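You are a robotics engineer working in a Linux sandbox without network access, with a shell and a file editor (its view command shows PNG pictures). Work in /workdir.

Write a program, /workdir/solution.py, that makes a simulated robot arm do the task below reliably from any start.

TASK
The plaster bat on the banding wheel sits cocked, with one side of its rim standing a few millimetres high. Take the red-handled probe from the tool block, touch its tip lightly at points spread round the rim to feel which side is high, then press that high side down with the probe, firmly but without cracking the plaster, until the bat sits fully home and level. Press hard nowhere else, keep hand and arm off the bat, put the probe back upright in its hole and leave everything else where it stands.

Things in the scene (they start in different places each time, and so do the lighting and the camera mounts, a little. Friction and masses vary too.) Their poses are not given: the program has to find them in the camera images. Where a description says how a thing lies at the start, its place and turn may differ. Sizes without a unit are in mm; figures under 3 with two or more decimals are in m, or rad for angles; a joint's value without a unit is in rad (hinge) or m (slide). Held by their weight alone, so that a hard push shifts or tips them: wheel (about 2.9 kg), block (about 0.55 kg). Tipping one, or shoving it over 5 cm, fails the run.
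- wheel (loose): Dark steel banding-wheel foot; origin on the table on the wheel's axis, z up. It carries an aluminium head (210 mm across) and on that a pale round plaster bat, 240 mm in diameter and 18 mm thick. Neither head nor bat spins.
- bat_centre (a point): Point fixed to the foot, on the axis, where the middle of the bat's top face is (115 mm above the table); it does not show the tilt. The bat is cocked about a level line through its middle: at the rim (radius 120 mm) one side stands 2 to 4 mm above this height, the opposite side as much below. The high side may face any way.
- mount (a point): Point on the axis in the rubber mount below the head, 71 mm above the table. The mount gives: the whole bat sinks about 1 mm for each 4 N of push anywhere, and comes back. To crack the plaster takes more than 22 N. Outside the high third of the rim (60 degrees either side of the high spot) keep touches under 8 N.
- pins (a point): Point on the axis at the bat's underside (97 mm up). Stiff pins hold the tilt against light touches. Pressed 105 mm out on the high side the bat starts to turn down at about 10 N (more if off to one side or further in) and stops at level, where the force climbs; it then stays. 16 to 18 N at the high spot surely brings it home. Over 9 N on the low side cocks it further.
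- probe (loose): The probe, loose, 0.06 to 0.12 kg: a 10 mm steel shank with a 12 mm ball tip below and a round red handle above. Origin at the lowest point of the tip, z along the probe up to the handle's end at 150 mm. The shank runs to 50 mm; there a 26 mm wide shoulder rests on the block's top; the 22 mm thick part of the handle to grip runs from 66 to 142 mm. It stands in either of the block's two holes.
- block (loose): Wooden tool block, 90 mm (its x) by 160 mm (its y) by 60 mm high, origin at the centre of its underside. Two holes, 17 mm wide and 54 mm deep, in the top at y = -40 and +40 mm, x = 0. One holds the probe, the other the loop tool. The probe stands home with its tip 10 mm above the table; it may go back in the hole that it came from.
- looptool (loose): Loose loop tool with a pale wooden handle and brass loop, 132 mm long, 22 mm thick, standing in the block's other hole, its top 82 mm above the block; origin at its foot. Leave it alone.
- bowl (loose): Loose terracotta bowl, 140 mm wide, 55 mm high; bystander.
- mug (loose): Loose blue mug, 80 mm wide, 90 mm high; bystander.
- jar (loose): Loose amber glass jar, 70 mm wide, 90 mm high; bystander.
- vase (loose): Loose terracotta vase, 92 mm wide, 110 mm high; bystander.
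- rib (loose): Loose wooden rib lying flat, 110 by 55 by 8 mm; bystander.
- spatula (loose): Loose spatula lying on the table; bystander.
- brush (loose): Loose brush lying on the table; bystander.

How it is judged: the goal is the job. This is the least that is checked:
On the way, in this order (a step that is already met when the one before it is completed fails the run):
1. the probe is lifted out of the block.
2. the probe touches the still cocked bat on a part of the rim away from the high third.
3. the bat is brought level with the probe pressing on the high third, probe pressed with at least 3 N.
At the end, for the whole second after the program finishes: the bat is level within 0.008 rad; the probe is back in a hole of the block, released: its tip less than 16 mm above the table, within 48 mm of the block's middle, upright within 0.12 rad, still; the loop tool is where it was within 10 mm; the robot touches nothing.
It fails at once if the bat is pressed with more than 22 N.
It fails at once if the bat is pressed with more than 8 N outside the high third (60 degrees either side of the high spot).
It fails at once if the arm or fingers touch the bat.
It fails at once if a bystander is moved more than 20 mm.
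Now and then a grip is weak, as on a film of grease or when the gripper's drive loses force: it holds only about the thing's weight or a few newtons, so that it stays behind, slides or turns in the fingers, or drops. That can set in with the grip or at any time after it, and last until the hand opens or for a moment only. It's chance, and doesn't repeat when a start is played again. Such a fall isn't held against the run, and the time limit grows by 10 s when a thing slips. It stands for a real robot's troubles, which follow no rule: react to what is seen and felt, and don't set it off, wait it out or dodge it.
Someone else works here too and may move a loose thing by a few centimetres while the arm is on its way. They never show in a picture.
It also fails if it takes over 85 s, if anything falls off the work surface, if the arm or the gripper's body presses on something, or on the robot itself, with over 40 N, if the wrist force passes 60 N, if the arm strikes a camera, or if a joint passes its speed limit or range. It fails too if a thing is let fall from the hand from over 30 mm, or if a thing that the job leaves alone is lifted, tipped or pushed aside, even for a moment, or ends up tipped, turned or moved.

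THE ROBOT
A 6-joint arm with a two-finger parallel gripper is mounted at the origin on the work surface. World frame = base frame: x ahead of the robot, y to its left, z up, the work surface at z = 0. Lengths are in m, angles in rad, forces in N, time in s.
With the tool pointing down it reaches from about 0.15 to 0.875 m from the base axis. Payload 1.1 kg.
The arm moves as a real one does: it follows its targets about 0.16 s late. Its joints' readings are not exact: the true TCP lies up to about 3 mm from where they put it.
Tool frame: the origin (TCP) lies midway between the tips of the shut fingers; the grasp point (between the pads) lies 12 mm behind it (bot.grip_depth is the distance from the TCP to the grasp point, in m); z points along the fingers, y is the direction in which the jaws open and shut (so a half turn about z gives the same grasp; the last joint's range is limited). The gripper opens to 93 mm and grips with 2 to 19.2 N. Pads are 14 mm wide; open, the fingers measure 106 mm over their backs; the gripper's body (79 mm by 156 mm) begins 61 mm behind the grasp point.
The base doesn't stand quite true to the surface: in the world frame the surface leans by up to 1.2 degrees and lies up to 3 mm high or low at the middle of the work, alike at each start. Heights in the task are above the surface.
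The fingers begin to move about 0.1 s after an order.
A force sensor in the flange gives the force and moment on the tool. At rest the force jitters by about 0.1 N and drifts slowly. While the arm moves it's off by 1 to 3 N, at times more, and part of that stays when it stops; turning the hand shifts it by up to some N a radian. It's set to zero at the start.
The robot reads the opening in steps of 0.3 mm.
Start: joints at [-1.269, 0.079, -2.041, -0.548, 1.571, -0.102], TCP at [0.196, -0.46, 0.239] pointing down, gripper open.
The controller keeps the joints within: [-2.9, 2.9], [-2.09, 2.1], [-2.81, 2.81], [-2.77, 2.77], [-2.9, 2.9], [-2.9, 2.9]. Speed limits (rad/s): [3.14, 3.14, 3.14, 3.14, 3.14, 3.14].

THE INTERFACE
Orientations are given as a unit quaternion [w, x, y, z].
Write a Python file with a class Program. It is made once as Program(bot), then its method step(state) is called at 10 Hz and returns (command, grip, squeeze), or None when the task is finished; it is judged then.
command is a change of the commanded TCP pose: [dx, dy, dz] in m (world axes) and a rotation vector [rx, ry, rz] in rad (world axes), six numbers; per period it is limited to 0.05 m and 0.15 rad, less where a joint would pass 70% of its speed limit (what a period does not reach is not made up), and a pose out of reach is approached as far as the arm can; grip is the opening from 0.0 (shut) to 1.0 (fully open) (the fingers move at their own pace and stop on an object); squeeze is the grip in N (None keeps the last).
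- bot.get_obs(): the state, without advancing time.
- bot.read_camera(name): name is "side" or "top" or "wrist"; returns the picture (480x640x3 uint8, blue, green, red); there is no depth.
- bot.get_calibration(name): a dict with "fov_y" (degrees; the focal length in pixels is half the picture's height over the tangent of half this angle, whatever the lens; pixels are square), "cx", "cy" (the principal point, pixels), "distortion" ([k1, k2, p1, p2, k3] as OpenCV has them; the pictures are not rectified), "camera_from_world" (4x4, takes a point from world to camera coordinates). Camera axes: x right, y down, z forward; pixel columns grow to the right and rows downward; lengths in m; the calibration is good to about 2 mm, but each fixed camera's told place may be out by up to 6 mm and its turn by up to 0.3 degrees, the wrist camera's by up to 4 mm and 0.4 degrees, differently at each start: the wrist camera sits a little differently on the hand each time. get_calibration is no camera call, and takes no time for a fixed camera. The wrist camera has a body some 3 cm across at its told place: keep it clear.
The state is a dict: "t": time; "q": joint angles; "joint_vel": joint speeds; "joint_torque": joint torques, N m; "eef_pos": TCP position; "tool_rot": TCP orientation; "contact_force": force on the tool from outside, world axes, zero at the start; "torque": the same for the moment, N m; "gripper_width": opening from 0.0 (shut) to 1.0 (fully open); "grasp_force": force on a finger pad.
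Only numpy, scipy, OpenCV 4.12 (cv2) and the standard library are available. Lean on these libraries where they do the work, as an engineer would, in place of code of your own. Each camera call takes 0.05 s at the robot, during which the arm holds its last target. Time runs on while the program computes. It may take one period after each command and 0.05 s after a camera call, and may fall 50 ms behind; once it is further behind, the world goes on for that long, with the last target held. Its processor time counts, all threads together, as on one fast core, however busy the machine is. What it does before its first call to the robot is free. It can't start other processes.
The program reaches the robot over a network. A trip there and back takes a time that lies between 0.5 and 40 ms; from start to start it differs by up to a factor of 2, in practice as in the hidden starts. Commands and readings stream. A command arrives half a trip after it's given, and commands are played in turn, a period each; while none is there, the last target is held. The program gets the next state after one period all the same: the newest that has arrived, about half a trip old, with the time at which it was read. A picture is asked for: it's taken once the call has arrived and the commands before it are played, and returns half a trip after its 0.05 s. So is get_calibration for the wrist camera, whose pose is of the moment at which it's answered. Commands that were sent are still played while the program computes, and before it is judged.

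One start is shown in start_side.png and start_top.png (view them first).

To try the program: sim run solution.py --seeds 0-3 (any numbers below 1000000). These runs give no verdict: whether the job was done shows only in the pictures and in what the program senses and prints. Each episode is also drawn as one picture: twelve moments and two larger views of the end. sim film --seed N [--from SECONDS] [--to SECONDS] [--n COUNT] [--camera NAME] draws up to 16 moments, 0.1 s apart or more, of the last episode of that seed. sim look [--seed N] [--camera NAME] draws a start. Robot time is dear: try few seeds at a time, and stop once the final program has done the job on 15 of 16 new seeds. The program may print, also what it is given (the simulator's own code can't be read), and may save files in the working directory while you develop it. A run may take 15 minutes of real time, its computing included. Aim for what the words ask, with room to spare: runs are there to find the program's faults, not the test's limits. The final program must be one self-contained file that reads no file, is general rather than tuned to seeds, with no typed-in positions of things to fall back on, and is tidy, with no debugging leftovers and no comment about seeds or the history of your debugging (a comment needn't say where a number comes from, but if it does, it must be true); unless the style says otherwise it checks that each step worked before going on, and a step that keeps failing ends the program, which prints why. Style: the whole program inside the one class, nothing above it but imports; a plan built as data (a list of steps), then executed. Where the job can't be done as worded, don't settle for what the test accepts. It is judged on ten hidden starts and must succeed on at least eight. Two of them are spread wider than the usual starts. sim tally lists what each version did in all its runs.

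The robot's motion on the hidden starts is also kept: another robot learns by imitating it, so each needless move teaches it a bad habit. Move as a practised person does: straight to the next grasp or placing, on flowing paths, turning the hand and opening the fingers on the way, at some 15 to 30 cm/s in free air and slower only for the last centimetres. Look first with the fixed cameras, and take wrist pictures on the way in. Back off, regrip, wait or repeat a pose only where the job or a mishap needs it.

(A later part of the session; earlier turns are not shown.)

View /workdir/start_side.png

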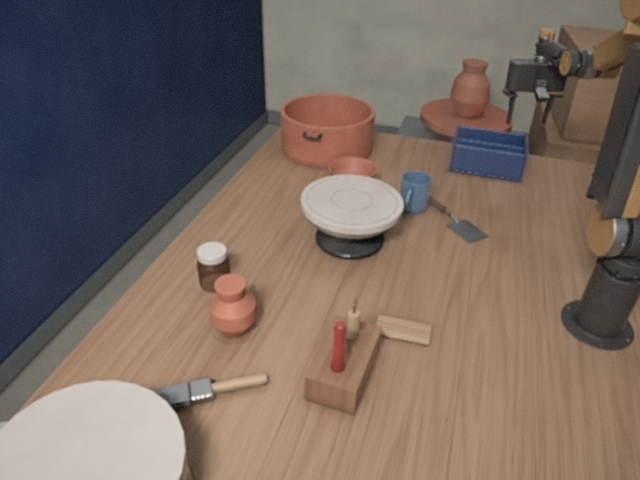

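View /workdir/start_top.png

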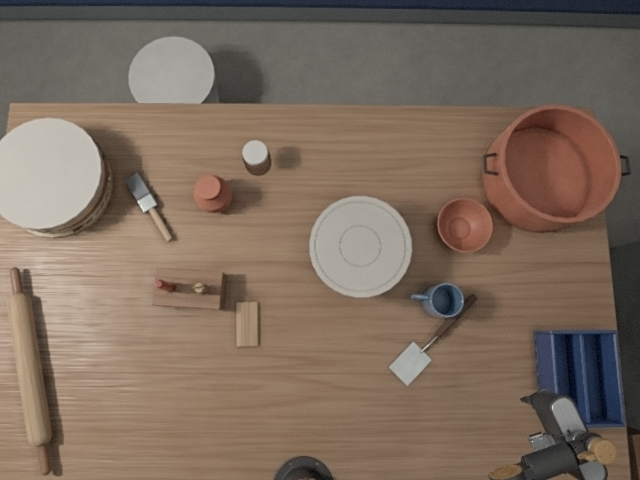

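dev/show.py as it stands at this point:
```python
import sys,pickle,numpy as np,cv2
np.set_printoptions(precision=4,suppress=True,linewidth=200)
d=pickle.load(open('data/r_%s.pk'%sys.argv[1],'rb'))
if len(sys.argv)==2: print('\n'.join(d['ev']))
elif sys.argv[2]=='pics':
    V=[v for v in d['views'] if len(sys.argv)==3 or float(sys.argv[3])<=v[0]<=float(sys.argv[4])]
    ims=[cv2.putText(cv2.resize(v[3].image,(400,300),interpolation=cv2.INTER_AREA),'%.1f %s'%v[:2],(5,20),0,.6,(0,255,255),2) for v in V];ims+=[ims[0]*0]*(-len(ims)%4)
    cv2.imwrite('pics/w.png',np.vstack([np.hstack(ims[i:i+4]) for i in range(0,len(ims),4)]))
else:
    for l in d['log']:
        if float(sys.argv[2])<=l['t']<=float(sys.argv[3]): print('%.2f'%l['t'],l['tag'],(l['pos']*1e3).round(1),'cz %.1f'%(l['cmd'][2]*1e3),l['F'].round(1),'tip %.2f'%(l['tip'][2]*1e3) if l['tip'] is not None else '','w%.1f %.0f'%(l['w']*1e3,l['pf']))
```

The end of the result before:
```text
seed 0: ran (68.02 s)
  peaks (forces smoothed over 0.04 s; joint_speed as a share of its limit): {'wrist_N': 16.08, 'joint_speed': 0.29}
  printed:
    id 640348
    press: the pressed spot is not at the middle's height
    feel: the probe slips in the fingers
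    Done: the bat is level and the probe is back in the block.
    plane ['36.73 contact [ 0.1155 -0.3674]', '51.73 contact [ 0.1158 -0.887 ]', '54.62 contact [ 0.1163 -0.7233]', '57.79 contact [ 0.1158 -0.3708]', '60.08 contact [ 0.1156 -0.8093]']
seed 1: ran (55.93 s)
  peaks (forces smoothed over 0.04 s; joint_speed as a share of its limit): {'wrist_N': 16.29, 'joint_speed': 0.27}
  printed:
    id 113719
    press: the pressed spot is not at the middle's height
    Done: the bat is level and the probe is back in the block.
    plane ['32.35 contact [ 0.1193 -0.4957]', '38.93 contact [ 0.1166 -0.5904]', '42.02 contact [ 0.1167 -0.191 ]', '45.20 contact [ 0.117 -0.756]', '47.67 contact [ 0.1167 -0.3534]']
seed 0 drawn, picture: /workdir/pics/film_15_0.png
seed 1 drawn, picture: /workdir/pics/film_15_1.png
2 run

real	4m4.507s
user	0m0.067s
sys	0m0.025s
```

```bash
cd /workdir; python3 dev/show.py 640348; python3 dev/show.py 113719;  python3 dev/show.py 113719 0 37
```

```text
0.00 == survey
0.08 camera_offset [0.0017 0.0004 0.0023]
0.08 find_bat [ 0.643  -0.1698]
0.08 standing_probe [0.4691 0.2702]
0.08 == pick
3.56 standing_probe [0.4711 0.2679]
4.04 standing_probe [0.4712 0.2698]
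4.92 standing_probe [0.4705 0.2683]
5.60 shoulder_mark 279.19153
5.60 fit_held [0.0954 0.0338]
6.58 shoulder_mark 280.47458
6.58 == feel
8.47 shoulder_mark 280.4495
8.47 fit_held [0.0944 0.0375]
8.47 find_bat [ 0.6395 -0.1662]
10.85 contact [ 0.1175 -0.6201]
11.75 shoulder_mark 280.45135
11.75 find_bat [ 0.6408 -0.1676]
14.93 contact [ 0.1128 -0.67  ]
15.83 shoulder_mark 280.7439
15.83 find_bat [ 0.6387 -0.1648]
18.21 contact [ 0.1137 -1.1969]
19.11 shoulder_mark 280.56497
19.11 find_bat [ 0.6382 -0.1678]
20.59 contact [ 0.1182 -0.535 ]
20.59 == press
21.19 shoulder_mark 280.41104
21.19 find_bat [ 0.639  -0.1683]
22.57 contact [ 0.1189 -0.8953]
27.27 SETBACK the pressed spot is not at the middle's height
27.27 == feel
27.48 shoulder_mark 281.27737
27.48 find_bat [ 0.6381 -0.1686]
30.26 contact [ 0.1153 -1.0002]
31.16 shoulder_mark 281.2331
31.16 find_bat [ 0.6408 -0.168 ]
33.44 contact [ 0.1155 -0.5121]
34.34 shoulder_mark 281.38013
34.34 find_bat [ 0.641  -0.1661]
36.73 contact [ 0.1155 -0.3674]
37.62 shoulder_mark 281.59607
37.62 fit_held [0.1016 0.1036]
37.62 SETBACK the probe slips in the fingers
37.62 == stow
37.91 shoulder_mark 281.42215
40.29 shoulder_mark 281.43756
40.29 find_hole [0.4715 0.2678]
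40.88 shoulder_mark 281.38095
40.88 find_hole [0.4715 0.2708]
41.55 == insert
44.45 standing_probe [0.4727 0.2693]
44.45 == pick
44.45 standing_probe [0.4725 0.2684]
44.82 standing_probe [0.4722 0.2683]
45.70 standing_probe [0.472  0.2681]
46.28 shoulder_mark 280.98596
46.28 fit_held [0.0966 0.0473]
47.27 shoulder_mark 282.2802
47.27 == feel
49.15 shoulder_mark 282.22687
49.15 fit_held [0.0953 0.0489]
49.15 find_bat [ 0.6387 -0.1673]
51.73 contact [ 0.1158 -0.887 ]
52.63 shoulder_mark 282.2368
52.63 find_bat [ 0.6405 -0.1664]
54.62 contact [ 0.1163 -0.7233]
55.52 shoulder_mark 282.55798
55.52 find_bat [ 0.6382 -0.1643]
57.79 contact [ 0.1158 -0.3708]
58.69 shoulder_mark 282.35013
58.69 find_bat [ 0.6382 -0.1684]
60.08 contact [ 0.1156 -0.8093]
60.08 == press
60.08 == stow
60.27 shoulder_mark 282.30823
62.46 shoulder_mark 282.3656
62.46 find_hole [0.4725 0.2696]
63.04 shoulder_mark 282.27258
63.04 find_hole [0.4715 0.2706]
63.73 == insert
66.62 standing_probe [0.472  0.2707]
0.00 == survey
0.08 camera_offset [0.0017 0.0042 0.0016]
0.08 find_bat [ 0.5842 -0.1043]
0.08 standing_probe [0.4632 0.4319]
0.08 == pick
4.07 standing_probe [0.4618 0.4336]
4.55 standing_probe [0.4622 0.4358]
5.43 standing_probe [0.4619 0.4344]
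6.12 shoulder_mark 279.48932
6.12 fit_held [0.0967 0.0615]
7.10 shoulder_mark 279.58688
7.10 == feel
9.28 shoulder_mark 280.2936
9.28 find_bat [ 0.5867 -0.1094]
11.17 contact [ 0.1173 -0.662 ]
12.07 shoulder_mark 280.31647
12.07 find_bat [ 0.5881 -0.1089]
14.45 contact [ 0.1148 -0.6144]
15.35 shoulder_mark 280.37094
15.35 find_bat [ 0.5882 -0.1088]
17.73 contact [ 0.1123 -0.5146]
18.63 shoulder_mark 280.64474
18.63 fit_held [0.0948 0.0483]
18.63 find_bat [ 0.5864 -0.1103]
21.02 contact [ 0.1169 -0.8624]
21.92 shoulder_mark 280.33658
21.92 find_bat [ 0.5881 -0.1112]
23.70 contact [ 0.1192 -0.3008]
24.60 shoulder_mark 280.35843
24.60 find_bat [ 0.5878 -0.1082]
27.18 contact [ 0.1169 -0.6888]
28.08 shoulder_mark 280.3488
28.08 find_bat [ 0.5882 -0.1089]
29.77 contact [ 0.1145 -0.8401]
29.77 == press
30.97 shoulder_mark 280.40887
30.97 find_bat [ 0.5872 -0.1113]
32.35 contact [ 0.1193 -0.4957]
36.15 SETBACK the pressed spot is not at the middle's height
36.15 == feel
36.45 shoulder_mark 280.09998
36.45 find_bat [ 0.5871 -0.1118]
38.93 contact [ 0.1166 -0.5904]
39.83 shoulder_mark 280.41516
39.83 find_bat [ 0.5886 -0.1095]
42.02 contact [ 0.1167 -0.191 ]
42.92 shoulder_mark 280.4416
42.92 find_bat [ 0.5882 -0.1082]
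45.20 contact [ 0.117 -0.756]
46.10 shoulder_mark 280.79337
46.10 find_bat [ 0.586  -0.1119]
47.67 contact [ 0.1167 -0.3534]
47.67 == press
47.67 == stow
47.88 shoulder_mark 280.66412
50.36 shoulder_mark 279.65903
50.36 find_hole [0.4639 0.4339]
50.94 shoulder_mark 279.53195
50.94 fit_held [0.095  0.0469]
50.94 find_hole [0.4629 0.4354]
51.62 == insert
54.52 standing_probe [0.4628 0.4346]
0.00 survey [ 195.4 -456.5  239.7] cz 239.7 [0. 0. 0.]  w93.1 0
0.08 pick [ 195.4 -456.5  239.7] cz 239.6 [-0.1  0.1 -0.1]  w93.1 0
0.47 pick [ 195.4 -456.5  239.7] cz 239.3 [-0.   0.2  0.2]  w93.1 0
0.57 pick [ 195.6 -455.9  239.6] cz 238.9 [ 0.3 -0.1  0.4]  w82.8 0
0.67 pick [ 197.1 -450.8  239.5] cz 238.2 [-0.3 -0.1 -0.6]  w63.6 0
0.77 pick [ 200.6 -439.4  239.4] cz 237.5 [ 0.2  0.2 -0.4]  w60.4 0
0.87 pick [ 206.3 -421.6  239.2] cz 236.8 [-0.4 -0.1 -0.7]  w60.1 0
0.97 pick [ 213.4 -398.8  238.9] cz 236.1 [ 0.6  0.1 -0.2]  w60.1 0
1.07 pick [ 221.2 -374.   238.7] cz 235.3 [-0.9 -0.3  0. ]  w60.1 0
1.17 pick [ 229.  -348.3  238.1] cz 234.6 [-1.1 -0.4 -1.1]  w60.1 0
1.27 pick [ 236.8 -322.5  237.4] cz 233.9 [0.3 0.5 0.5]  w60.1 0
1.37 pick [ 244.6 -296.6  236.6] cz 233.2 [0.7 0.6 1.2]  w60.1 0
1.47 pick [ 252.4 -270.8  235.9] cz 232.5 [ 0.6  0.9 -0.9]  w60.1 0
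1.57 pick [ 260.2 -245.   235.2] cz 231.7 [-0.2  0.6 -0.7]  w60.1 0
1.67 pick [ 268.  -219.2  234.5] cz 231.0 [-1.2  1.1 -0.3]  w60.1 0
1.77 pick [ 275.8 -193.4  233.8] cz 230.3 [-0.8  0.6  0.1]  w60.1 0
1.87 pick [ 283.6 -167.6  233.1] cz 229.6 [-0.3  0.5  2.6]  w60.1 0
1.97 pick [ 291.4 -141.8  232.3] cz 228.9 [-0.1  1.5  0.5]  w60.1 0
2.07 pick [ 299.2 -116.1  231.6] cz 228.2 [-0.3  0.2 -0.2]  w60.1 0
2.17 pick [307.  -90.3 230.9] cz 227.4 [ 0.9  0.7 -1. ]  w60.1 0
2.27 pick [314.2 -64.3 230.2] cz 226.7 [ 1.  -0.1  1. ]  w60.1 0
2.37 pick [321.4 -38.3 229. ] cz 226.0 [0.7 0.4 0.3]  w60.1 0
2.47 pick [329.1 -12.6 228.4] cz 225.3 [ 0.1 -0.7 -0. ]  w60.1 0
2.57 pick [336.8  13.1 227.8] cz 224.6 [ 0.2  0.4 -1. ]  w60.1 0
2.67 pick [344.5  38.8 227.1] cz 223.8 [0.  0.2 1.3]  w60.1 0
2.77 pick [352.3  64.5 226.5] cz 223.1 [-0.8  0.2  0.8]  w60.1 0
2.87 pick [360.   90.3 225.9] cz 222.4 [ 0.2  1.  -0.1]  w60.1 0
2.97 pick [367.8 116.  225.2] cz 221.7 [-0.9  0.1  0.2]  w60.1 0
3.07 pick [375.5 141.8 224.6] cz 221.0 [-0.8 -0.1 -0.2]  w60.1 0
3.17 pick [383.3 167.6 224. ] cz 220.2 [-0.2  0.1  0.3]  w60.1 0
3.27 pick [391.1 193.4 223.3] cz 219.5 [-0.   0.3 -0.6]  w60.1 0
3.37 pick [398.9 219.2 222.7] cz 218.8 [-0.9 -0.  -0.6]  w60.1 0
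3.47 pick [406.7 245.  222. ] cz 218.1 [0.1 0.2 0.2]  w60.1 0
3.57 pick [414.7 271.  221.6] cz 217.4 [-1.  -0.3 -1.3]  w60.1 0
3.67 pick [422.5 296.8 220.9] cz 216.7 [-0.6  0.3 -0.7]  w60.1 0
3.77 pick [430.3 322.7 220.2] cz 216.0 [ 0.3  0.9 -0.6]  w60.1 0
3.87 pick [438.1 348.5 219.7] cz 215.5 [-0.5  0.2 -1. ]  w60.1 0
3.97 pick [445.7 373.9 218.9] cz 215.1 [-0.5  0.5 -2.2]  w60.1 0
4.07 pick [452.3 396.6 218. ] cz 211.5 [0.6 1.6 0.2]  w60.1 0
4.25 pick [459.5 421.9 216.5] cz 201.0 [-0.  -0.  -0.3]  w60.1 0
4.35 pick [461.3 426.7 215.5] cz 186.1 [-0.2  0.4  0.7]  w60.1 0
4.45 pick [462.7 430.1 210.5] cz 177.2 [-0.2 -0.2  0.4]  w60.1 0
4.55 pick [463.4 432.  200.2] cz 171.5 [1.3 0.7 1.2]  w60.1 0
4.73 pick [461.9 432.2 179.9] cz 161.0 [ 0.3  0.3 -0.1]  w60.1 0
4.83 pick [462.3 432.9 176.7] cz 143.5 [0.2 0.3 0.9]  w60.1 0
4.93 pick [462.5 433.4 170.7] cz 120.7 [-0.4  0.   0.6]  w60.1 0
5.03 pick [462.6 433.8 158.6] cz 102.9 [-0.3 -0.2  1.3]  w60.1 0
5.13 pick [462.7 434.3 140.5] cz 92.2 [0.9 0.4 0.8]  w60.1 0
5.23 pick [462.4 434.5 119.9] cz 88.5 [ 0.4  1.7 -0.5]  w60.1 0
5.33 pick [462.  434.5 103.3] cz 88.5 [-0.6  0.  -0.4]  w60.1 0
5.43 pick [461.9 434.6  93.5] cz 88.5 [ 0.1 -0.2 -0.8]  w60.1 0
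5.62 pick [462.5 435.2  90.2] cz 88.5 [-0.2  0.4  0.2]  w60.1 0
5.72 pick [462.2 435.   89.8] cz 88.5 [-0.3  0.2 -0. ]  w60.1 0
5.82 pick [461.6 434.5  89.1] cz 88.5 [-0.1  0.   0. ]  w50.1 0
5.92 pick [461.4 434.4  88.9] cz 88.5 [-0.1 -0.1  0.2]  w23.0 0
6.02 pick [461.4 434.4  88.9] cz 88.5 [-0.2  0.4  0.3]  w21.4 19
6.12 pick [461.6 434.2  89. ] cz 92.0 [-0.2  0.5  0.5] tip 10.00 w21.4 19
6.30 pick [461.8 433.9  89. ] cz 102.5 [-0.2  0.3 -0.7] tip 10.01 w21.4 19
6.40 pick [461.7 433.5  89.9] cz 120.0 [-0.3  0.6 -0.7] tip 10.96 w21.4 19
6.50 pick [460.8 432.8  94.3] cz 144.4 [ 0.4 -0.4 -1.9] tip 15.34 w21.4 19
6.60 pick [461.1 433.  106.3] cz 171.4 [ 0.1  0.4 -2.1] tip 27.36 w21.4 19
6.70 pick [461.5 433.3 125.2] cz 197.7 [-1.5 -1.8 -0.8] tip 46.20 w21.4 19
6.80 pick [461.9 433.6 149.3] cz 218.1 [-0.4  0.9 -2.9] tip 70.36 w21.4 19
6.90 pick [462.2 433.9 175.8] cz 231.5 [ 0.2  0.  -1.7] tip 96.84 w21.4 19
7.00 pick [462.4 434.1 200.7] cz 237.9 [-0.2 -0.1 -0.7] tip 121.72 w21.4 19
7.10 feel [462.5 434.1 220. ] cz 238.5 [-0.6  0.6 -0.1] tip 141.08 w21.4 19
7.28 feel [462.3 434.  237.3] cz 238.5 [ 0.1 -0.2 -0.7] tip 158.37 w21.4 19
7.38 feel [462.5 432.7 238.4] cz 238.5 [-0.5  0.2 -0.9] tip 159.46 w21.4 19
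7.48 feel [463.9 427.7 239.2] cz 238.5 [-0.1  1.  -0.3] tip 160.28 w21.4 19
7.58 feel [466.4 416.  239.1] cz 238.5 [-0.4  0.9 -0.8] tip 160.13 w21.4 19
7.68 feel [470.7 397.7 239.2] cz 238.5 [-0.1 -0.7 -0.2] tip 160.21 w21.4 19
7.78 feel [476.3 374.3 239.5] cz 238.5 [-0.4 -0.8  0. ] tip 160.50 w21.4 19
7.88 feel [482.3 348.5 239.7] cz 238.5 [ 0.1  0.7 -1.2] tip 160.73 w21.4 19
7.98 feel [488.3 322.3 239.8] cz 238.5 [-0.4  0.4  0.4] tip 160.83 w21.4 19
8.08 feel [494.2 296.  239.8] cz 238.5 [-0.5  0.5 -0.4] tip 160.84 w21.4 19
8.18 feel [500.2 269.6 239.8] cz 238.5 [ 0.   0.3 -1.3] tip 160.88 w21.4 19
8.28 feel [506.1 243.3 239.9] cz 238.5 [-0.9  1.  -0. ] tip 160.91 w21.4 19
8.38 feel [512.1 217.  239.9] cz 238.5 [-0.3  0.5  0.2] tip 160.91 w21.4 19
8.48 feel [518.  190.7 239.9] cz 238.5 [ 0.7  1.  -1.7] tip 160.94 w21.4 19
8.58 feel [523.9 164.4 239.9] cz 238.5 [ 0.1  1.4 -1.3] tip 160.94 w21.4 19
8.68 feel [529.9 138.1 239.9] cz 238.5 [ 0.3  0.6 -1.7] tip 160.97 w21.4 19
8.78 feel [535.7 111.8 240.1] cz 238.5 [ 0.9  0.4 -1.2] tip 161.16 w21.4 19
8.88 feel [540.9  85.5 240.3] cz 235.0 [-0.2 -0.5 -1.2] tip 161.34 w21.4 19
8.98 feel [546.9  59.4 240.7] cz 224.5 [ 0.  -0.2 -0.9] tip 161.71 w21.4 19
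9.08 feel [552.   35.5 239.4] cz 214.0 [ 0.5 -0.7 -0.8] tip 160.48 w21.4 19
9.18 feel [556.4  16.7 234.5] cz 210.5 [ 0.2  0.3 -0.5] tip 155.51 w21.4 19
9.28 feel [560.1   4.7 225.7] cz 207.4 [ 0.7  0.3 -0.1] tip 146.80 w21.4 19
9.47 feel [561.   -1.8 212.6] cz 201.2 [ 0.3  0.3 -1.1] tip 133.67 w21.4 19
9.57 feel [561.9  -2.4 211.2] cz 200.0 [ 0.3  0.5 -0.1] tip 132.21 w21.4 19
9.67 feel [563.   -4.2 207.6] cz 199.5 [ 0.6  0.2 -0.5] tip 128.67 w21.4 19
9.77 feel [563.5  -6.2 202.9] cz 199.0 [-0.1  0.2 -0.3] tip 123.90 w21.4 19
9.87 feel [563.9  -7.1 200.9] cz 198.5 [-0.  -0.1 -0.9] tip 121.98 w21.4 19
9.97 feel [564.1  -7.4 200.5] cz 198.0 [-0.4  0.1 -1.1] tip 121.54 w21.4 19
10.07 feel [564.2  -7.4 200.1] cz 197.5 [-0.   0.3 -1. ] tip 121.13 w21.4 19
10.17 feel [564.1  -7.4 199.5] cz 197.0 [ 0.   0.2 -0.2] tip 120.56 w21.4 19
10.27 feel [564.1  -7.4 199. ] cz 196.5 [ 0.4  0.  -0.8] tip 120.01 w21.4 19
10.37 feel [564.1  -7.4 198.4] cz 196.0 [ 0.1  0.  -0.7] tip 119.47 w21.4 19
10.47 feel [564.1  -7.5 197.9] cz 195.5 [ 0.3  0.2 -0.6] tip 118.94 w21.4 19
10.57 feel [564.1  -7.5 197.4] cz 195.0 [ 0.2  0.4 -0.8] tip 118.40 w21.4 19
10.67 feel [564.1  -7.5 196.9] cz 194.5 [ 0.2  0.4 -0.5] tip 117.92 w21.4 19
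10.77 feel [564.1  -7.5 196.4] cz 194.0 [ 0.3  0.1 -0.7] tip 117.41 w21.4 19
10.87 feel [564.2  -7.5 196. ] cz 193.5 [0.  0.3 0.1] tip 117.08 w21.4 19
10.97 feel [564.3  -7.5 195.8] cz 197.0 [0.1 0.3 1. ] tip 116.82 w21.4 19
11.07 feel [564.4  -7.5 195.4] cz 204.1 [-0.1  0.3  1.7] tip 116.49 w21.4 19
11.17 feel [564.2  -7.5 195.3] cz 205.5 [0.9 0.  2.1] tip 116.33 w21.4 19
11.27 feel [562.9  -7.3 197.1] cz 205.5 [ 0.3  0.2 -1.6] tip 118.14 w21.4 19
11.37 feel [562.7  -8.3 202.3] cz 205.5 [ 1.   0.9 -0.2] tip 123.36 w21.4 19
11.47 feel [561.1 -13.  206. ] cz 205.5 [ 1.5  0.6 -0.9] tip 127.00 w21.4 19
11.57 feel [554.4 -23.  206.2] cz 205.5 [ 0.5  0.5 -1.4] tip 127.24 w21.4 19
11.67 feel [544.4 -38.9 206.2] cz 205.5 [-0.5 -0.5 -1.3] tip 127.22 w21.4 19
11.77 feel [531.8 -59.2 206.4] cz 205.5 [ 0.6  0.5 -0.2] tip 127.42 w21.4 19
11.87 feel [518.  -81.3 206.5] cz 205.5 [-0.7  0.4 -0. ] tip 127.59 w21.4 19
11.97 feel [ 505.1 -101.7  206.7] cz 205.5 [ 0.9 -1.3 -0.7] tip 127.74 w21.4 19
12.07 feel [ 495.  -117.4  206.7] cz 202.1 [ 0.4  0.1 -1.2] tip 127.79 w21.4 19
12.25 feel [ 486.1 -131.2  206.7] cz 200.3 [-0.1  0.4 -0.6] tip 127.72 w21.4 19
12.35 feel [ 485.4 -132.4  206. ] cz 199.8 [ 0.3 -0.  -0.6] tip 127.07 w21.4 19
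12.45 feel [ 485.1 -132.5  204.3] cz 199.3 [ 0.2  0.2 -0.1] tip 125.30 w21.4 19
12.55 feel [ 484.9 -132.5  202.2] cz 198.8 [ 0.4  0.4 -0.1] tip 123.23 w21.4 19
12.65 feel [ 484.9 -132.7  201.2] cz 198.3 [0.1 0.8 0. ] tip 122.21 w21.4 19
12.75 feel [ 484.9 -132.8  200.5] cz 197.8 [-0.4  0.3 -0.2] tip 121.53 w21.4 19
12.85 feel [ 484.8 -132.9  199.9] cz 197.3 [ 0.3  0.7 -0.3] tip 120.93 w21.4 19
12.95 feel [ 484.8 -132.9  199.3] cz 196.8 [ 0.   0.6 -0. ] tip 120.37 w21.4 19
13.05 feel [ 484.8 -133.   198.8] cz 196.3 [-0.1  0.2 -0.2] tip 119.82 w21.4 19
13.15 feel [ 484.8 -133.   198.2] cz 195.8 [-0.1  0.2 -0.4] tip 119.29 w21.4 19
13.25 feel [ 484.8 -133.   197.8] cz 195.3 [ 0.3  0.5 -0.3] tip 118.82 w21.4 19
13.35 feel [ 484.8 -133.   197.2] cz 194.8 [ 0.5  0.4 -0.3] tip 118.27 w21.4 19
13.45 feel [ 484.8 -133.   196.7] cz 194.3 [ 0.3 -0.1 -0.3] tip 117.78 w21.4 19
13.55 feel [ 484.8 -133.   196.3] cz 193.8 [ 0.4  0.5 -0.3] tip 117.31 w21.4 19
13.65 feel [ 484.8 -133.   195.8] cz 193.3 [ 0.6  0.3 -0.6] tip 116.81 w21.4 19
13.75 feel [ 484.8 -133.   195.2] cz 192.8 [ 0.4  0.4 -0.5] tip 116.29 w21.4 19
13.85 feel [ 484.8 -133.   194.7] cz 192.3 [ 0.4  0.6 -1.1] tip 115.79 w21.4 19
13.95 feel [ 484.8 -133.   194.2] cz 191.8 [ 0.   0.5 -0.9] tip 115.28 w21.4 19
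14.05 feel [ 484.8 -133.1  193.8] cz 191.3 [ 0.3  0.5 -0.3] tip 114.85 w21.4 19
14.15 feel [ 484.9 -133.1  193.5] cz 190.8 [0.1 0.4 0.4] tip 114.57 w21.4 19
14.25 feel [ 485.  -133.2  193.2] cz 194.3 [-0.2  0.5  1.6] tip 114.21 w21.4 19
14.35 feel [ 485.1 -133.2  192.8] cz 202.7 [-0.5  0.2  2.2] tip 113.85 w21.4 19
14.45 feel [ 484.8 -133.1  192.7] cz 205.5 [-0.4  0.7  1.9] tip 113.70 w21.4 19
14.55 feel [ 483.5 -132.6  194.9] cz 205.5 [-0.3  0.7 -1.7] tip 116.00 w21.4 19
14.65 feel [ 485.2 -133.3  201.5] cz 205.5 [-0.1  0.  -0.5] tip 122.53 w21.4 19
14.75 feel [ 490.5 -136.4  206.4] cz 205.5 [-0.1  0.3 -1. ] tip 127.45 w21.4 19
14.85 feel [ 500.6 -142.8  207.8] cz 205.5 [-0.6  0.9  0.2] tip 128.85 w21.4 19
14.95 feel [ 516.1 -152.5  207.9] cz 205.5 [-0.9 -0.3 -1.5] tip 128.98 w21.4 19
15.05 feel [ 536.2 -165.2  207.9] cz 205.5 [-0.3  0.8 -0.5] tip 129.00 w21.4 19
15.15 feel [ 558.1 -179.1  207.7] cz 205.5 [-0.2 -0.7 -1.2] tip 128.77 w21.4 19
15.25 feel [ 578.2 -192.   207.2] cz 205.5 [ 0.2  0.1 -1.4] tip 128.25 w21.4 19
15.35 feel [ 593.7 -201.9  206.7] cz 202.0 [ 1.2 -0.6 -0.6] tip 127.70 w21.4 19
15.53 feel [ 607.8 -210.9  206.1] cz 197.3 [ 0.1  0.4 -1.1] tip 127.20 w21.4 19
15.63 feel [ 609.3 -211.7  205.3] cz 197.2 [-0.4 -0.1 -1.2] tip 126.35 w21.4 19
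< truncated lines 292-309 >
....9] cz 188.2 [-0.3  0.4  0.7] tip 112.00 w21.4 19
17.53 feel [ 610.6 -212.5  190.7] cz 191.7 [-0.2  0.3  1.3] tip 111.71 w21.4 19
17.63 feel [ 610.6 -212.6  190.4] cz 200.9 [-0.6  0.4  2.1] tip 111.42 w21.4 19
17.73 feel [ 610.5 -212.5  190.2] cz 205.4 [0.3 0.6 2.7] tip 111.28 w21.4 19
17.83 feel [ 609.1 -211.8  192.1] cz 205.5 [ 0.1  1.  -1.3] tip 113.11 w21.4 19
17.93 feel [ 609.9 -211.7  199.2] cz 205.5 [-0.1  0.8 -0.9] tip 120.23 w21.4 19
18.03 feel [ 613.4 -207.8  204.6] cz 205.5 [-0.   0.1 -0.7] tip 125.68 w21.4 19
18.13 feel [ 619.9 -197.6  207.4] cz 205.5 [-0.2  0.2 -0.6] tip 128.41 w21.4 19
18.23 feel [ 630.2 -181.6  207.7] cz 205.5 [-0.3 -0.  -0.2] tip 128.79 w21.4 19
18.33 feel [ 643.  -161.1  207.4] cz 205.5 [ 1.4  0.3 -1. ] tip 128.40 w21.4 19
18.43 feel [ 656.9 -138.9  207.2] cz 205.5 [ 0.3 -0.  -0.5] tip 128.28 w21.4 19
18.53 feel [ 669.7 -118.2  207.1] cz 205.5 [-0.4  0.2  0.6] tip 128.15 w21.4 19
18.63 feel [ 679.5 -102.2  206.8] cz 202.3 [ 0.7  0.5 -0.9] tip 129.85 w21.4 19
18.82 feel [688.2 -88.6 206.3] cz 200.7 [ 0.1  0.1 -0.9] tip 129.37 w21.4 19
18.92 feel [688.9 -87.3 205.4] cz 200.2 [-0.  -0.4 -0.8] tip 128.47 w21.4 19
19.02 feel [689.7 -86.9 204.3] cz 199.7 [ 0.1 -0.3 -0.6] tip 127.34 w21.4 19
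19.12 feel [689.5 -86.4 202.6] cz 199.2 [-0.1 -0.2 -1.1] tip 125.64 w21.4 19
19.22 feel [689.3 -86.2 201.6] cz 198.7 [ 0.2 -0.3 -0.5] tip 124.63 w21.4 19
19.32 feel [689.3 -86.  200.9] cz 198.2 [ 0.6 -0.1 -0.7] tip 123.97 w21.4 19
19.42 feel [689.2 -85.9 200.3] cz 197.7 [ 0.5 -0.1 -0.9] tip 123.36 w21.4 19
19.52 feel [689.2 -85.8 199.7] cz 197.2 [ 0.3 -0.3 -0.6] tip 122.76 w21.4 19
19.62 feel [689.2 -85.7 199.2] cz 196.7 [ 0.1 -0.  -0.7] tip 122.21 w21.4 19
19.72 feel [689.2 -85.7 198.7] cz 196.2 [-0.3  0.  -0.5] tip 121.70 w21.4 19
19.82 feel [689.2 -85.7 198.2] cz 195.7 [ 0.  -0.2 -0.7] tip 121.18 w21.4 19
19.92 feel [689.2 -85.7 197.7] cz 195.2 [ 0.1 -0.2 -0.6] tip 120.68 w21.4 19
20.02 feel [689.2 -85.7 197.1] cz 194.7 [ 0.  -0.1 -0.8] tip 120.15 w21.4 19
20.12 feel [689.2 -85.7 196.6] cz 194.2 [-0.1  0.2 -0.8] tip 119.64 w21.4 19
20.22 feel [689.2 -85.7 196.1] cz 193.7 [-0.2  0.3 -0.7] tip 119.16 w21.4 19
20.32 feel [689.2 -85.7 195.6] cz 193.2 [-0.1  0.  -1.1] tip 118.64 w21.4 19
20.42 feel [689.2 -85.7 195.1] cz 192.7 [ 0.4  0.4 -1.1] tip 118.15 w21.4 19
20.52 feel [689.2 -85.7 194.6] cz 192.2 [ 0.   0.1 -0.8] tip 117.67 w21.4 19
20.62 feel [689.2 -85.7 194.1] cz 191.7 [ 0.  -0.4 -0.7] tip 117.15 w21.4 19
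20.72 feel [689.2 -85.7 193.7] cz 191.2 [ 0.1 -0.4 -0.1] tip 116.72 w21.4 19
20.82 feel [689.3 -85.7 193.4] cz 194.7 [-0.1 -0.5  0.5] tip 116.46 w21.4 19
20.92 feel [689.4 -85.7 193.2] cz 202.0 [-0.6 -0.4  0.7] tip 116.18 w21.4 19
21.02 feel [689.3 -85.7 193.1] cz 203.5 [ 0.3 -0.3  1.5] tip 116.12 w21.4 19
21.12 feel [688.1 -85.5 194.5] cz 203.5 [ 0.1  0.1 -1.5] tip 117.51 w21.4 19
21.22 feel [687.6 -85.  199.8] cz 203.5 [ 0.1 -0.2 -1.3] tip 122.86 w21.4 19
21.32 feel [683.8 -82.3 203.5] cz 203.5 [ 0.2 -0.6 -0.5] tip 126.57 w21.4 19
21.42 feel [673.6 -76.  203.8] cz 203.5 [ 0.9  0.2 -0.4] tip 126.80 w21.4 19
21.52 feel [658.1 -66.1 203.8] cz 203.5 [ 0.3  0.1 -1.4] tip 126.83 w21.4 19
21.62 feel [638.1 -53.2 204.1] cz 203.5 [-0.5 -0.7 -1.1] tip 127.14 w21.4 19
21.72 feel [616.3 -39.3 204.6] cz 203.5 [ 0.4 -0.3  0.8] tip 127.60 w21.4 19
21.82 feel [596.1 -26.4 204.9] cz 203.5 [0.1 0.7 0.1] tip 127.97 w21.4 19
21.92 feel [580.4 -16.4 205.2] cz 200.9 [-1.2  0.2 -0.5] tip 128.23 w21.4 19
22.10 feel [566.2  -7.6 205.2] cz 200.0 [ 0.1  0.8 -0.4] tip 128.23 w21.4 19
22.20 feel [565.   -7.1 204.4] cz 199.5 [ 0.2  0.1 -0.5] tip 127.38 w21.4 19
22.30 feel [565.1  -7.2 203.3] cz 199.0 [ 0.5  0.2 -0.3] tip 126.36 w21.4 19
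22.40 feel [565.1  -7.4 201.8] cz 198.5 [-0.   0.5 -0.5] tip 124.87 w21.4 19
22.50 feel [565.1  -7.7 200.8] cz 198.0 [-0.1  0.2 -0.3] tip 123.86 w21.4 19
22.60 feel [565.1  -7.9 200.2] cz 197.5 [-0.   0.7 -0.1] tip 123.21 w21.4 19
22.70 feel [565.1  -8.  199.6] cz 197.0 [-0.   0.1 -0.4] tip 122.60 w21.4 19
22.80 feel [565.   -8.1 199. ] cz 196.5 [ 0.1  0.6 -0.4] tip 122.03 w21.4 19
22.90 feel [565.   -8.2 198.5] cz 196.0 [ 0.5  0.5 -0.2] tip 121.49 w21.4 19
23.00 feel [565.   -8.2 198. ] cz 195.5 [ 0.   0.5 -0.2] tip 120.98 w21.4 19
23.10 feel [565.   -8.2 197.5] cz 195.0 [-0.1  0.7 -0.4] tip 120.48 w21.4 19
23.20 feel [565.   -8.2 196.9] cz 194.5 [ 0.3  0.8 -0.3] tip 119.96 w21.4 19
23.30 feel [565.   -8.2 196.4] cz 194.0 [ 0.3  0.7 -0.3] tip 119.45 w21.4 19
23.40 feel [565.1  -8.2 196.1] cz 193.5 [0.1 0.1 0.2] tip 119.09 w21.4 19
23.50 feel [565.2  -8.2 195.8] cz 197.0 [-0.4  0.4  1. ] tip 118.82 w21.4 19
23.60 feel [565.3  -8.2 195.5] cz 203.0 [-0.2  0.4  1.8] tip 118.50 w21.4 19
23.70 feel [565.1  -8.2 195.3] cz 203.5 [0.7 0.7 1.7] tip 118.37 w21.4 19
23.80 feel [563.9  -8.  196.9] cz 203.5 [ 0.4 -0.1 -1.2] tip 119.89 w21.4 19
23.90 feel [563.7  -9.1 201.1] cz 203.5 [ 0.3  0.5 -0.6] tip 124.12 w21.4 19
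24.00 feel [561.9 -13.7 204.1] cz 203.5 [ 1.   1.9 -0.5] tip 127.10 w21.4 19
24.10 feel [555.3 -23.7 204.2] cz 203.5 [-0.2  0.6 -0.5] tip 127.20 w21.4 19
24.20 feel [545.3 -39.6 204.2] cz 203.5 [0.2 0.3 0.1] tip 127.23 w21.4 19
24.30 feel [532.7 -60.  204.4] cz 203.5 [ 1.3 -0.3 -0.4] tip 127.41 w21.4 19
24.40 feel [518.9 -82.1 204.6] cz 203.5 [ 0.3 -0.3 -1.5] tip 127.59 w21.4 19
24.50 feel [ 506.1 -102.4  204.7] cz 203.5 [ 1.8 -0.3 -1. ] tip 127.77 w21.4 19
24.60 feel [ 496.  -118.2  204.8] cz 202.0 [-0.6 -0.2 -1.1] tip 127.85 w21.4 19
24.78 feel [ 487.1 -131.9  204.7] cz 201.7 [ 0.2  0.5 -1.3] tip 127.73 w21.4 19
24.88 feel [ 486.1 -132.4  204.1] cz 201.2 [ 0.4 -0.2 -0.5] tip 127.08 w21.4 19
24.98 feel [ 485.4 -131.8  203. ] cz 200.7 [ 0.5  0.2 -1.2] tip 126.06 w21.4 19
25.08 feel [ 485.4 -131.2  202.7] cz 200.2 [ 0.9  0.5 -0.6] tip 125.74 w21.4 19
25.18 feel [ 485.4 -131.   202.6] cz 199.7 [ 0.5  0.4 -0.6] tip 125.60 w21.4 19
25.28 feel [ 485.5 -130.9  202.5] cz 199.2 [ 0.8  0.4 -0.5] tip 125.54 w21.4 19
25.38 feel [ 485.5 -130.8  202.1] cz 198.7 [ 0.3  0.4 -0.7] tip 125.12 w21.4 19
25.48 feel [ 485.4 -130.8  201.2] cz 198.2 [ 0.3  0.1 -0.8] tip 124.24 w21.4 19
25.58 feel [ 485.4 -130.8  200.4] cz 197.7 [ 0.4  0.5 -0.7] tip 123.44 w21.4 19
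25.68 feel [ 485.4 -130.8  199.8] cz 197.2 [ 0.5  0.2 -0.7] tip 122.80 w21.4 19
25.78 feel [ 485.4 -130.8  199.2] cz 196.7 [ 0.5  0.4 -0.5] tip 122.20 w21.4 19
25.88 feel [ 485.4 -130.8  198.6] cz 196.2 [ 0.4  0.5 -0.8] tip 121.66 w21.4 19
25.98 feel [ 485.4 -130.8  198.1] cz 195.7 [ 0.5  0.4 -0.7] tip 121.16 w21.4 19
26.08 feel [ 485.4 -130.8  197.7] cz 195.2 [ 0.6  0.  -0.6] tip 120.68 w21.4 19
26.18 feel [ 485.4 -130.8  197.1] cz 194.7 [ 0.3  0.3 -0.9] tip 120.14 w21.4 19
26.28 feel [ 485.4 -130.8  196.6] cz 194.2 [ 0.3  0.2 -0.9] tip 119.65 w21.4 19
26.38 feel [ 485.4 -130.8  196.1] cz 193.7 [ 0.2  0.2 -0.7] tip 119.13 w21.4 19
26.48 feel [ 485.4 -130.8  195.6] cz 193.2 [ 0.4  0.2 -0.8] tip 118.66 w21.4 19
26.58 feel [ 485.4 -130.8  195.1] cz 192.7 [ 0.4  0.1 -0.9] tip 118.14 w21.4 19
26.68 feel [ 485.4 -130.8  194.6] cz 192.2 [ 0.3  0.1 -0.4] tip 117.64 w21.4 19
26.78 feel [ 485.4 -130.8  194.1] cz 191.7 [ 0.2  0.1 -0.5] tip 117.13 w21.4 19
26.88 feel [ 485.5 -130.8  193.7] cz 191.2 [ 0.1 -0.   0.1] tip 116.76 w21.4 19
26.98 feel [ 485.6 -130.9  193.5] cz 194.7 [-0.3  0.1  0.8] tip 116.49 w21.4 19
27.08 feel [ 485.7 -130.9  193.1] cz 202.0 [-0.2 -0.2  1.5] tip 116.15 w21.4 19
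27.18 feel [ 485.4 -130.8  192.9] cz 203.5 [0.3 0.  1.4] tip 115.97 w21.4 19
27.28 feel [ 484.2 -130.3  195.1] cz 203.5 [-0.5  0.1 -1.6] tip 118.09 w21.4 19
27.38 feel [ 486.  -131.   200.8] cz 203.5 [-0.2  1.  -0.4] tip 123.78 w21.4 19
27.48 feel [ 491.3 -133.5  204.8] cz 203.5 [-0.7  0.4 -0.5] tip 127.82 w21.4 19
27.58 feel [ 501.4 -139.7  205.8] cz 203.5 [-0.8  1.1 -0.6] tip 128.83 w21.4 19
27.68 feel [ 517.  -149.5  205.9] cz 203.5 [-0.2 -0.   0.3] tip 128.95 w21.4 19
27.78 feel [ 537.1 -162.2  205.9] cz 203.5 [-1.1  0.4 -0.5] tip 128.94 w21.4 19
27.88 feel [ 559.  -176.   205.7] cz 203.5 [-0.1 -0.3 -0.8] tip 128.72 w21.4 19
27.98 feel [ 579.1 -188.9  205.2] cz 203.5 [ 0.8 -0.4 -1.4] tip 128.22 w21.4 19
28.08 feel [ 594.7 -198.8  204.7] cz 200.0 [ 1.2  0.2 -0.6] tip 127.68 w21.4 19
28.27 feel [ 608.7 -207.9  204.1] cz 194.3 [ 0.3 -0.3 -0.6] tip 127.16 w21.4 19
28.37 feel [ 610.1 -209.   203.3] cz 193.8 [ 0.5 -0.3 -0.7] tip 126.33 w21.4 19
28.47 feel [ 611.3 -209.8  200.8] cz 193.3 [ 0.8 -0.1  0.1] tip 123.84 w21.4 19
28.57 feel [ 611.3 -209.9  197. ] cz 192.8 [-0.  -0.2 -1.1] tip 119.99 w21.4 19
28.67 feel [ 611.1 -210.   195.3] cz 192.3 [ 0.1  0.  -1.1] tip 118.28 w21.4 19
28.77 feel [ 611.1 -210.1  194.7] cz 191.8 [ 0.5  0.2 -0.6] tip 117.72 w21.4 19
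28.87 feel [ 611.1 -210.1  194.1] cz 191.3 [ 0.3  0.2 -0.8] tip 117.11 w21.4 19
28.97 feel [ 611.  -210.1  193.4] cz 190.8 [ 0.4  0.2 -1. ] tip 116.46 w21.4 19
29.07 feel [ 611.  -210.1  192.8] cz 190.3 [ 0.7  0.7 -0.9] tip 115.87 w21.4 19
29.17 feel [ 611.  -210.1  192.3] cz 189.8 [ 0.5  0.8 -0.7] tip 115.30 w21.4 19
29.27 feel [ 610.9 -210.1  191.8] cz 189.3 [ 0.3  0.3 -0.8] tip 114.79 w21.4 19
29.37 feel [ 611.  -210.1  191.3] cz 188.8 [-0.   0.8 -0.3] tip 114.35 w21.4 19
29.47 feel [ 611.1 -210.2  191. ] cz 188.3 [-0.1  0.5  0.3] tip 114.08 w21.4 19
29.57 feel [ 611.2 -210.3  190.8] cz 191.8 [0.  0.4 1.3] tip 113.80 w21.4 19
29.67 feel [ 611.2 -210.3  190.5] cz 200.4 [-0.   0.5  2.1] tip 113.49 w21.4 19
29.77 press [ 611.1 -210.2  190.3] cz 203.5 [-0.1  0.4  2.5] tip 113.36 w21.4 19
29.87 press [ 609.8 -209.6  192.1] cz 203.5 [ 0.7  0.6 -0.6] tip 115.08 w21.4 19
29.97 press [ 609.6 -209.3  198.3] cz 203.5 [ 0.8  0.3 -0.3] tip 121.30 w21.4 19
30.07 press [ 609.5 -205.1  203.5] cz 203.5 [ 0.5 -0.2  0.1] tip 126.49 w21.4 19
30.17 press [ 606.7 -193.2  204.1] cz 203.5 [ 0.1 -0.5 -1.3] tip 127.16 w21.4 19
30.27 press [ 602.6 -174.4  204.1] cz 203.5 [ 0.8 -0.7 -0.8] tip 127.08 w21.4 19
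30.37 press [ 597.6 -150.8  204.3] cz 203.5 [ 1.4 -0.1 -0.6] tip 127.31 w21.4 19
30.47 press [ 591.9 -125.   204.5] cz 203.5 [ 0.9 -0.6 -1. ] tip 127.52 w21.4 19
30.57 press [586.  -98.7 204.6] cz 203.5 [ 1.5 -0.5 -1.1] tip 127.64 w21.4 19
30.67 press [580.  -72.5 204.7] cz 203.5 [-0.3  1.1 -0.5] tip 127.70 w21.4 19
30.77 press [574.4 -47.9 204.8] cz 203.5 [-2.2  0.5 -1.2] tip 127.78 w21.4 19
30.87 press [569.8 -27.9 204.8] cz 203.5 [-0.9 -0.5 -0.7] tip 127.85 w21.4 19
30.97 press [566.7 -14.6 204.8] cz 200.5 [ 0.7  0.2 -1.5] tip 127.86 w21.4 19
31.15 press [564.7  -6.3 204.5] cz 198.1 [-0.1  0.6 -0.9] tip 127.56 w21.4 19
31.25 press [564.5  -6.1 204.1] cz 197.6 [ 0.2  0.2 -0.6] tip 127.13 w21.4 19
31.35 press [564.2  -6.7 202.5] cz 197.1 [ 0.1  0.  -0.2] tip 125.55 w21.4 19
31.45 press [563.8  -7.7 200.1] cz 196.6 [-0.4 -0.1 -0.4] tip 123.17 w21.4 19
31.55 press [563.8  -8.1 199. ] cz 196.1 [ 0.1 -0.1 -0.5] tip 121.99 w21.4 19
31.65 press [563.8  -8.2 198.3] cz 195.6 [-0.3  0.3 -0.3] tip 121.31 w21.4 19
31.75 press [563.8  -8.3 197.7] cz 195.1 [-0.2  0.1 -0.7] tip 120.68 w21.4 19
31.85 press [563.8  -8.3 197.1] cz 194.6 [-0.4  0.5 -0.4] tip 120.10 w21.4 19
31.95 press [563.8  -8.3 196.5] cz 194.1 [-0.2  0.5 -0.7] tip 119.55 w21.4 19
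32.05 press [563.9  -8.4 196.1] cz 193.6 [-0.2  0.4  0. ] tip 119.12 w21.4 19
32.15 press [564.   -8.4 195.8] cz 193.1 [-0.5  0.2  0.7] tip 118.84 w21.4 19
32.25 press [564.1  -8.4 195.5] cz 192.6 [-0.9  0.1  1.6] tip 118.52 w21.4 19
32.35 press [564.2  -8.4 195.2] cz 191.8 [-1.1  0.2  2.7] tip 118.18 w21.4 19
32.45 press [564.3  -8.5 194.8] cz 191.0 [-1.3  0.3  3.6] tip 117.83 w21.4 19
32.55 press [564.4  -8.5 194.4] cz 190.2 [-1.8  0.1  5. ] tip 117.40 w21.4 19
32.65 press [564.5  -8.5 193.8] cz 189.4 [-1.8 -0.2  6.3] tip 116.86 w21.4 19
32.75 press [564.8  -8.6 193.4] cz 188.6 [-2.5 -0.3  7.8] tip 116.48 w21.4 19
32.85 press [565.   -8.6 193. ] cz 187.8 [-2.5 -0.1  8.7] tip 116.06 w21.4 19
32.95 press [565.2  -8.6 192.7] cz 187.4 [-2.9  0.2  9.8] tip 115.72 w21.4 19
33.05 press [565.3  -8.6 192.1] cz 186.8 [-2.9 -0.  10.1] tip 115.09 w21.4 19
33.15 press [565.3  -8.6 191.4] cz 186.0 [-3.   0.1  9.8] tip 114.45 w21.4 19
33.25 press [565.3  -8.6 190.9] cz 185.3 [-2.8  0.  10. ] tip 113.93 w21.4 19
33.35 press [565.3  -8.6 190.2] cz 184.6 [-2.9  0.2  9.6] tip 113.28 w21.4 19
33.45 press [565.5  -8.7 189.8] cz 184.3 [-2.7  0.2 10.8] tip 112.81 w21.4 19
33.55 press [565.8  -8.7 189.5] cz 183.9 [-3.4  0.7 11.6] tip 112.51 w21.4 19
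33.65 press [565.9  -8.7 189.2] cz 183.6 [-3.9  0.4 12.5] tip 112.20 w21.4 19
33.75 press [566.1  -8.7 189.1] cz 183.0 [-3.6  0.3 12.4] tip 112.09 w21.4 19
33.85 press [566.2  -8.7 188.9] cz 182.7 [-3.3  0.2 12.9] tip 111.95 w21.4 19
33.95 press [566.3  -8.7 188.7] cz 182.7 [-4.   0.1 13.7] tip 111.69 w21.4 19
34.05 press [566.3  -8.8 188.4] cz 182.5 [-4.1 -0.  14.2] tip 111.46 w21.4 19
34.15 press [566.4  -8.8 188.3] cz 182.2 [-4.2  0.3 14.3] tip 111.33 w21.4 19
34.25 press [566.6  -8.8 188.3] cz 182.0 [-3.7  0.2 14.6] tip 111.38 w21.4 19
34.35 press [566.7  -8.8 188.2] cz 181.8 [-3.5 -0.1 14.7] tip 111.28 w21.4 19
34.45 press [566.7  -8.8 188.1] cz 181.8 [-4.   0.3 15.2] tip 111.15 w21.4 19
34.55 press [566.7  -8.8 188. ] cz 181.8 [-4.3  0.2 15.6] tip 111.00 w21.4 19
34.65 press [566.8  -8.8 187.9] cz 181.8 [-4.3  0.1 16.2] tip 110.97 w21.4 19
34.75 press [566.8  -8.8 187.9] cz 181.6 [-4.4  0.2 15.8] tip 110.94 w21.4 19
34.85 press [566.8  -8.8 187.9] cz 181.5 [-4.3  0.2 15.9] tip 110.90 w21.4 19
34.95 press [566.8  -8.8 187.8] cz 182.7 [-4.4 -0.1 16. ] tip 110.86 w21.4 19
35.05 press [566.8  -8.8 187.8] cz 183.9 [-4.7  0.1 16.1] tip 110.80 w21.4 19
35.15 press [566.8  -8.8 187.8] cz 185.1 [-4.2  0.2 16.2] tip 110.81 w21.4 19
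35.25 press [566.6  -8.8 187.6] cz 186.3 [-3.5  0.  16.4] tip 110.66 w21.4 19
35.35 press [566.4  -8.8 188.1] cz 187.5 [-2.4  0.1 14.5] tip 111.17 w21.4 19
35.45 press [566.1  -8.7 188.8] cz 188.7 [-1.9  0.3 12.9] tip 111.79 w21.4 19
35.55 press [565.9  -8.6 189.4] cz 189.9 [-1.   0.3 10.8] tip 112.41 w21.4 19
35.65 press [565.6  -8.5 190. ] cz 191.1 [-0.2  0.3  9. ] tip 113.00 w21.4 19
35.75 press [565.3  -8.4 190.6] cz 192.3 [0.7 0.6 7.5] tip 113.60 w21.4 19
35.85 press [565.   -8.3 191.2] cz 193.5 [1.7 1.2 5.5] tip 114.22 w21.4 19
35.95 press [564.5  -8.3 191.6] cz 194.7 [1.2 0.4 4.9] tip 114.67 w21.4 19
36.05 press [563.7  -8.2 192.1] cz 195.9 [1.  0.2 3.1] tip 115.13 w21.4 19
36.15 feel [563.   -8.3 192.8] cz 199.4 [0.4 0.1 0.7] tip 115.82 w21.4 19
36.25 feel [562.5  -8.2 193.5] cz 203.5 [-0.2  0.3 -0.9] tip 116.56 w21.4 19
36.35 feel [562.5  -8.2 195.7] cz 203.5 [ 0.4 -0.1 -1. ] tip 118.68 w21.4 19
36.45 feel [563.1  -8.2 199.9] cz 201.0 [-0.2 -0.1 -0.4] tip 122.93 w21.4 19
36.63 feel [563.2  -8.4 204.2] cz 200.7 [-0.1  0.2 -1. ] tip 127.18 w21.4 19
36.73 feel [563.3  -8.5 204.3] cz 200.2 [ 0.1  0.1 -1.1] tip 127.34 w21.4 19
36.83 feel [563.9  -8.6 204.4] cz 199.7 [-0.1 -0.3 -0.9] tip 127.42 w21.4 19
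36.93 feel [563.6  -8.5 203.1] cz 199.2 [ 0.2  0.3 -0.5] tip 126.08 w21.4 19
```

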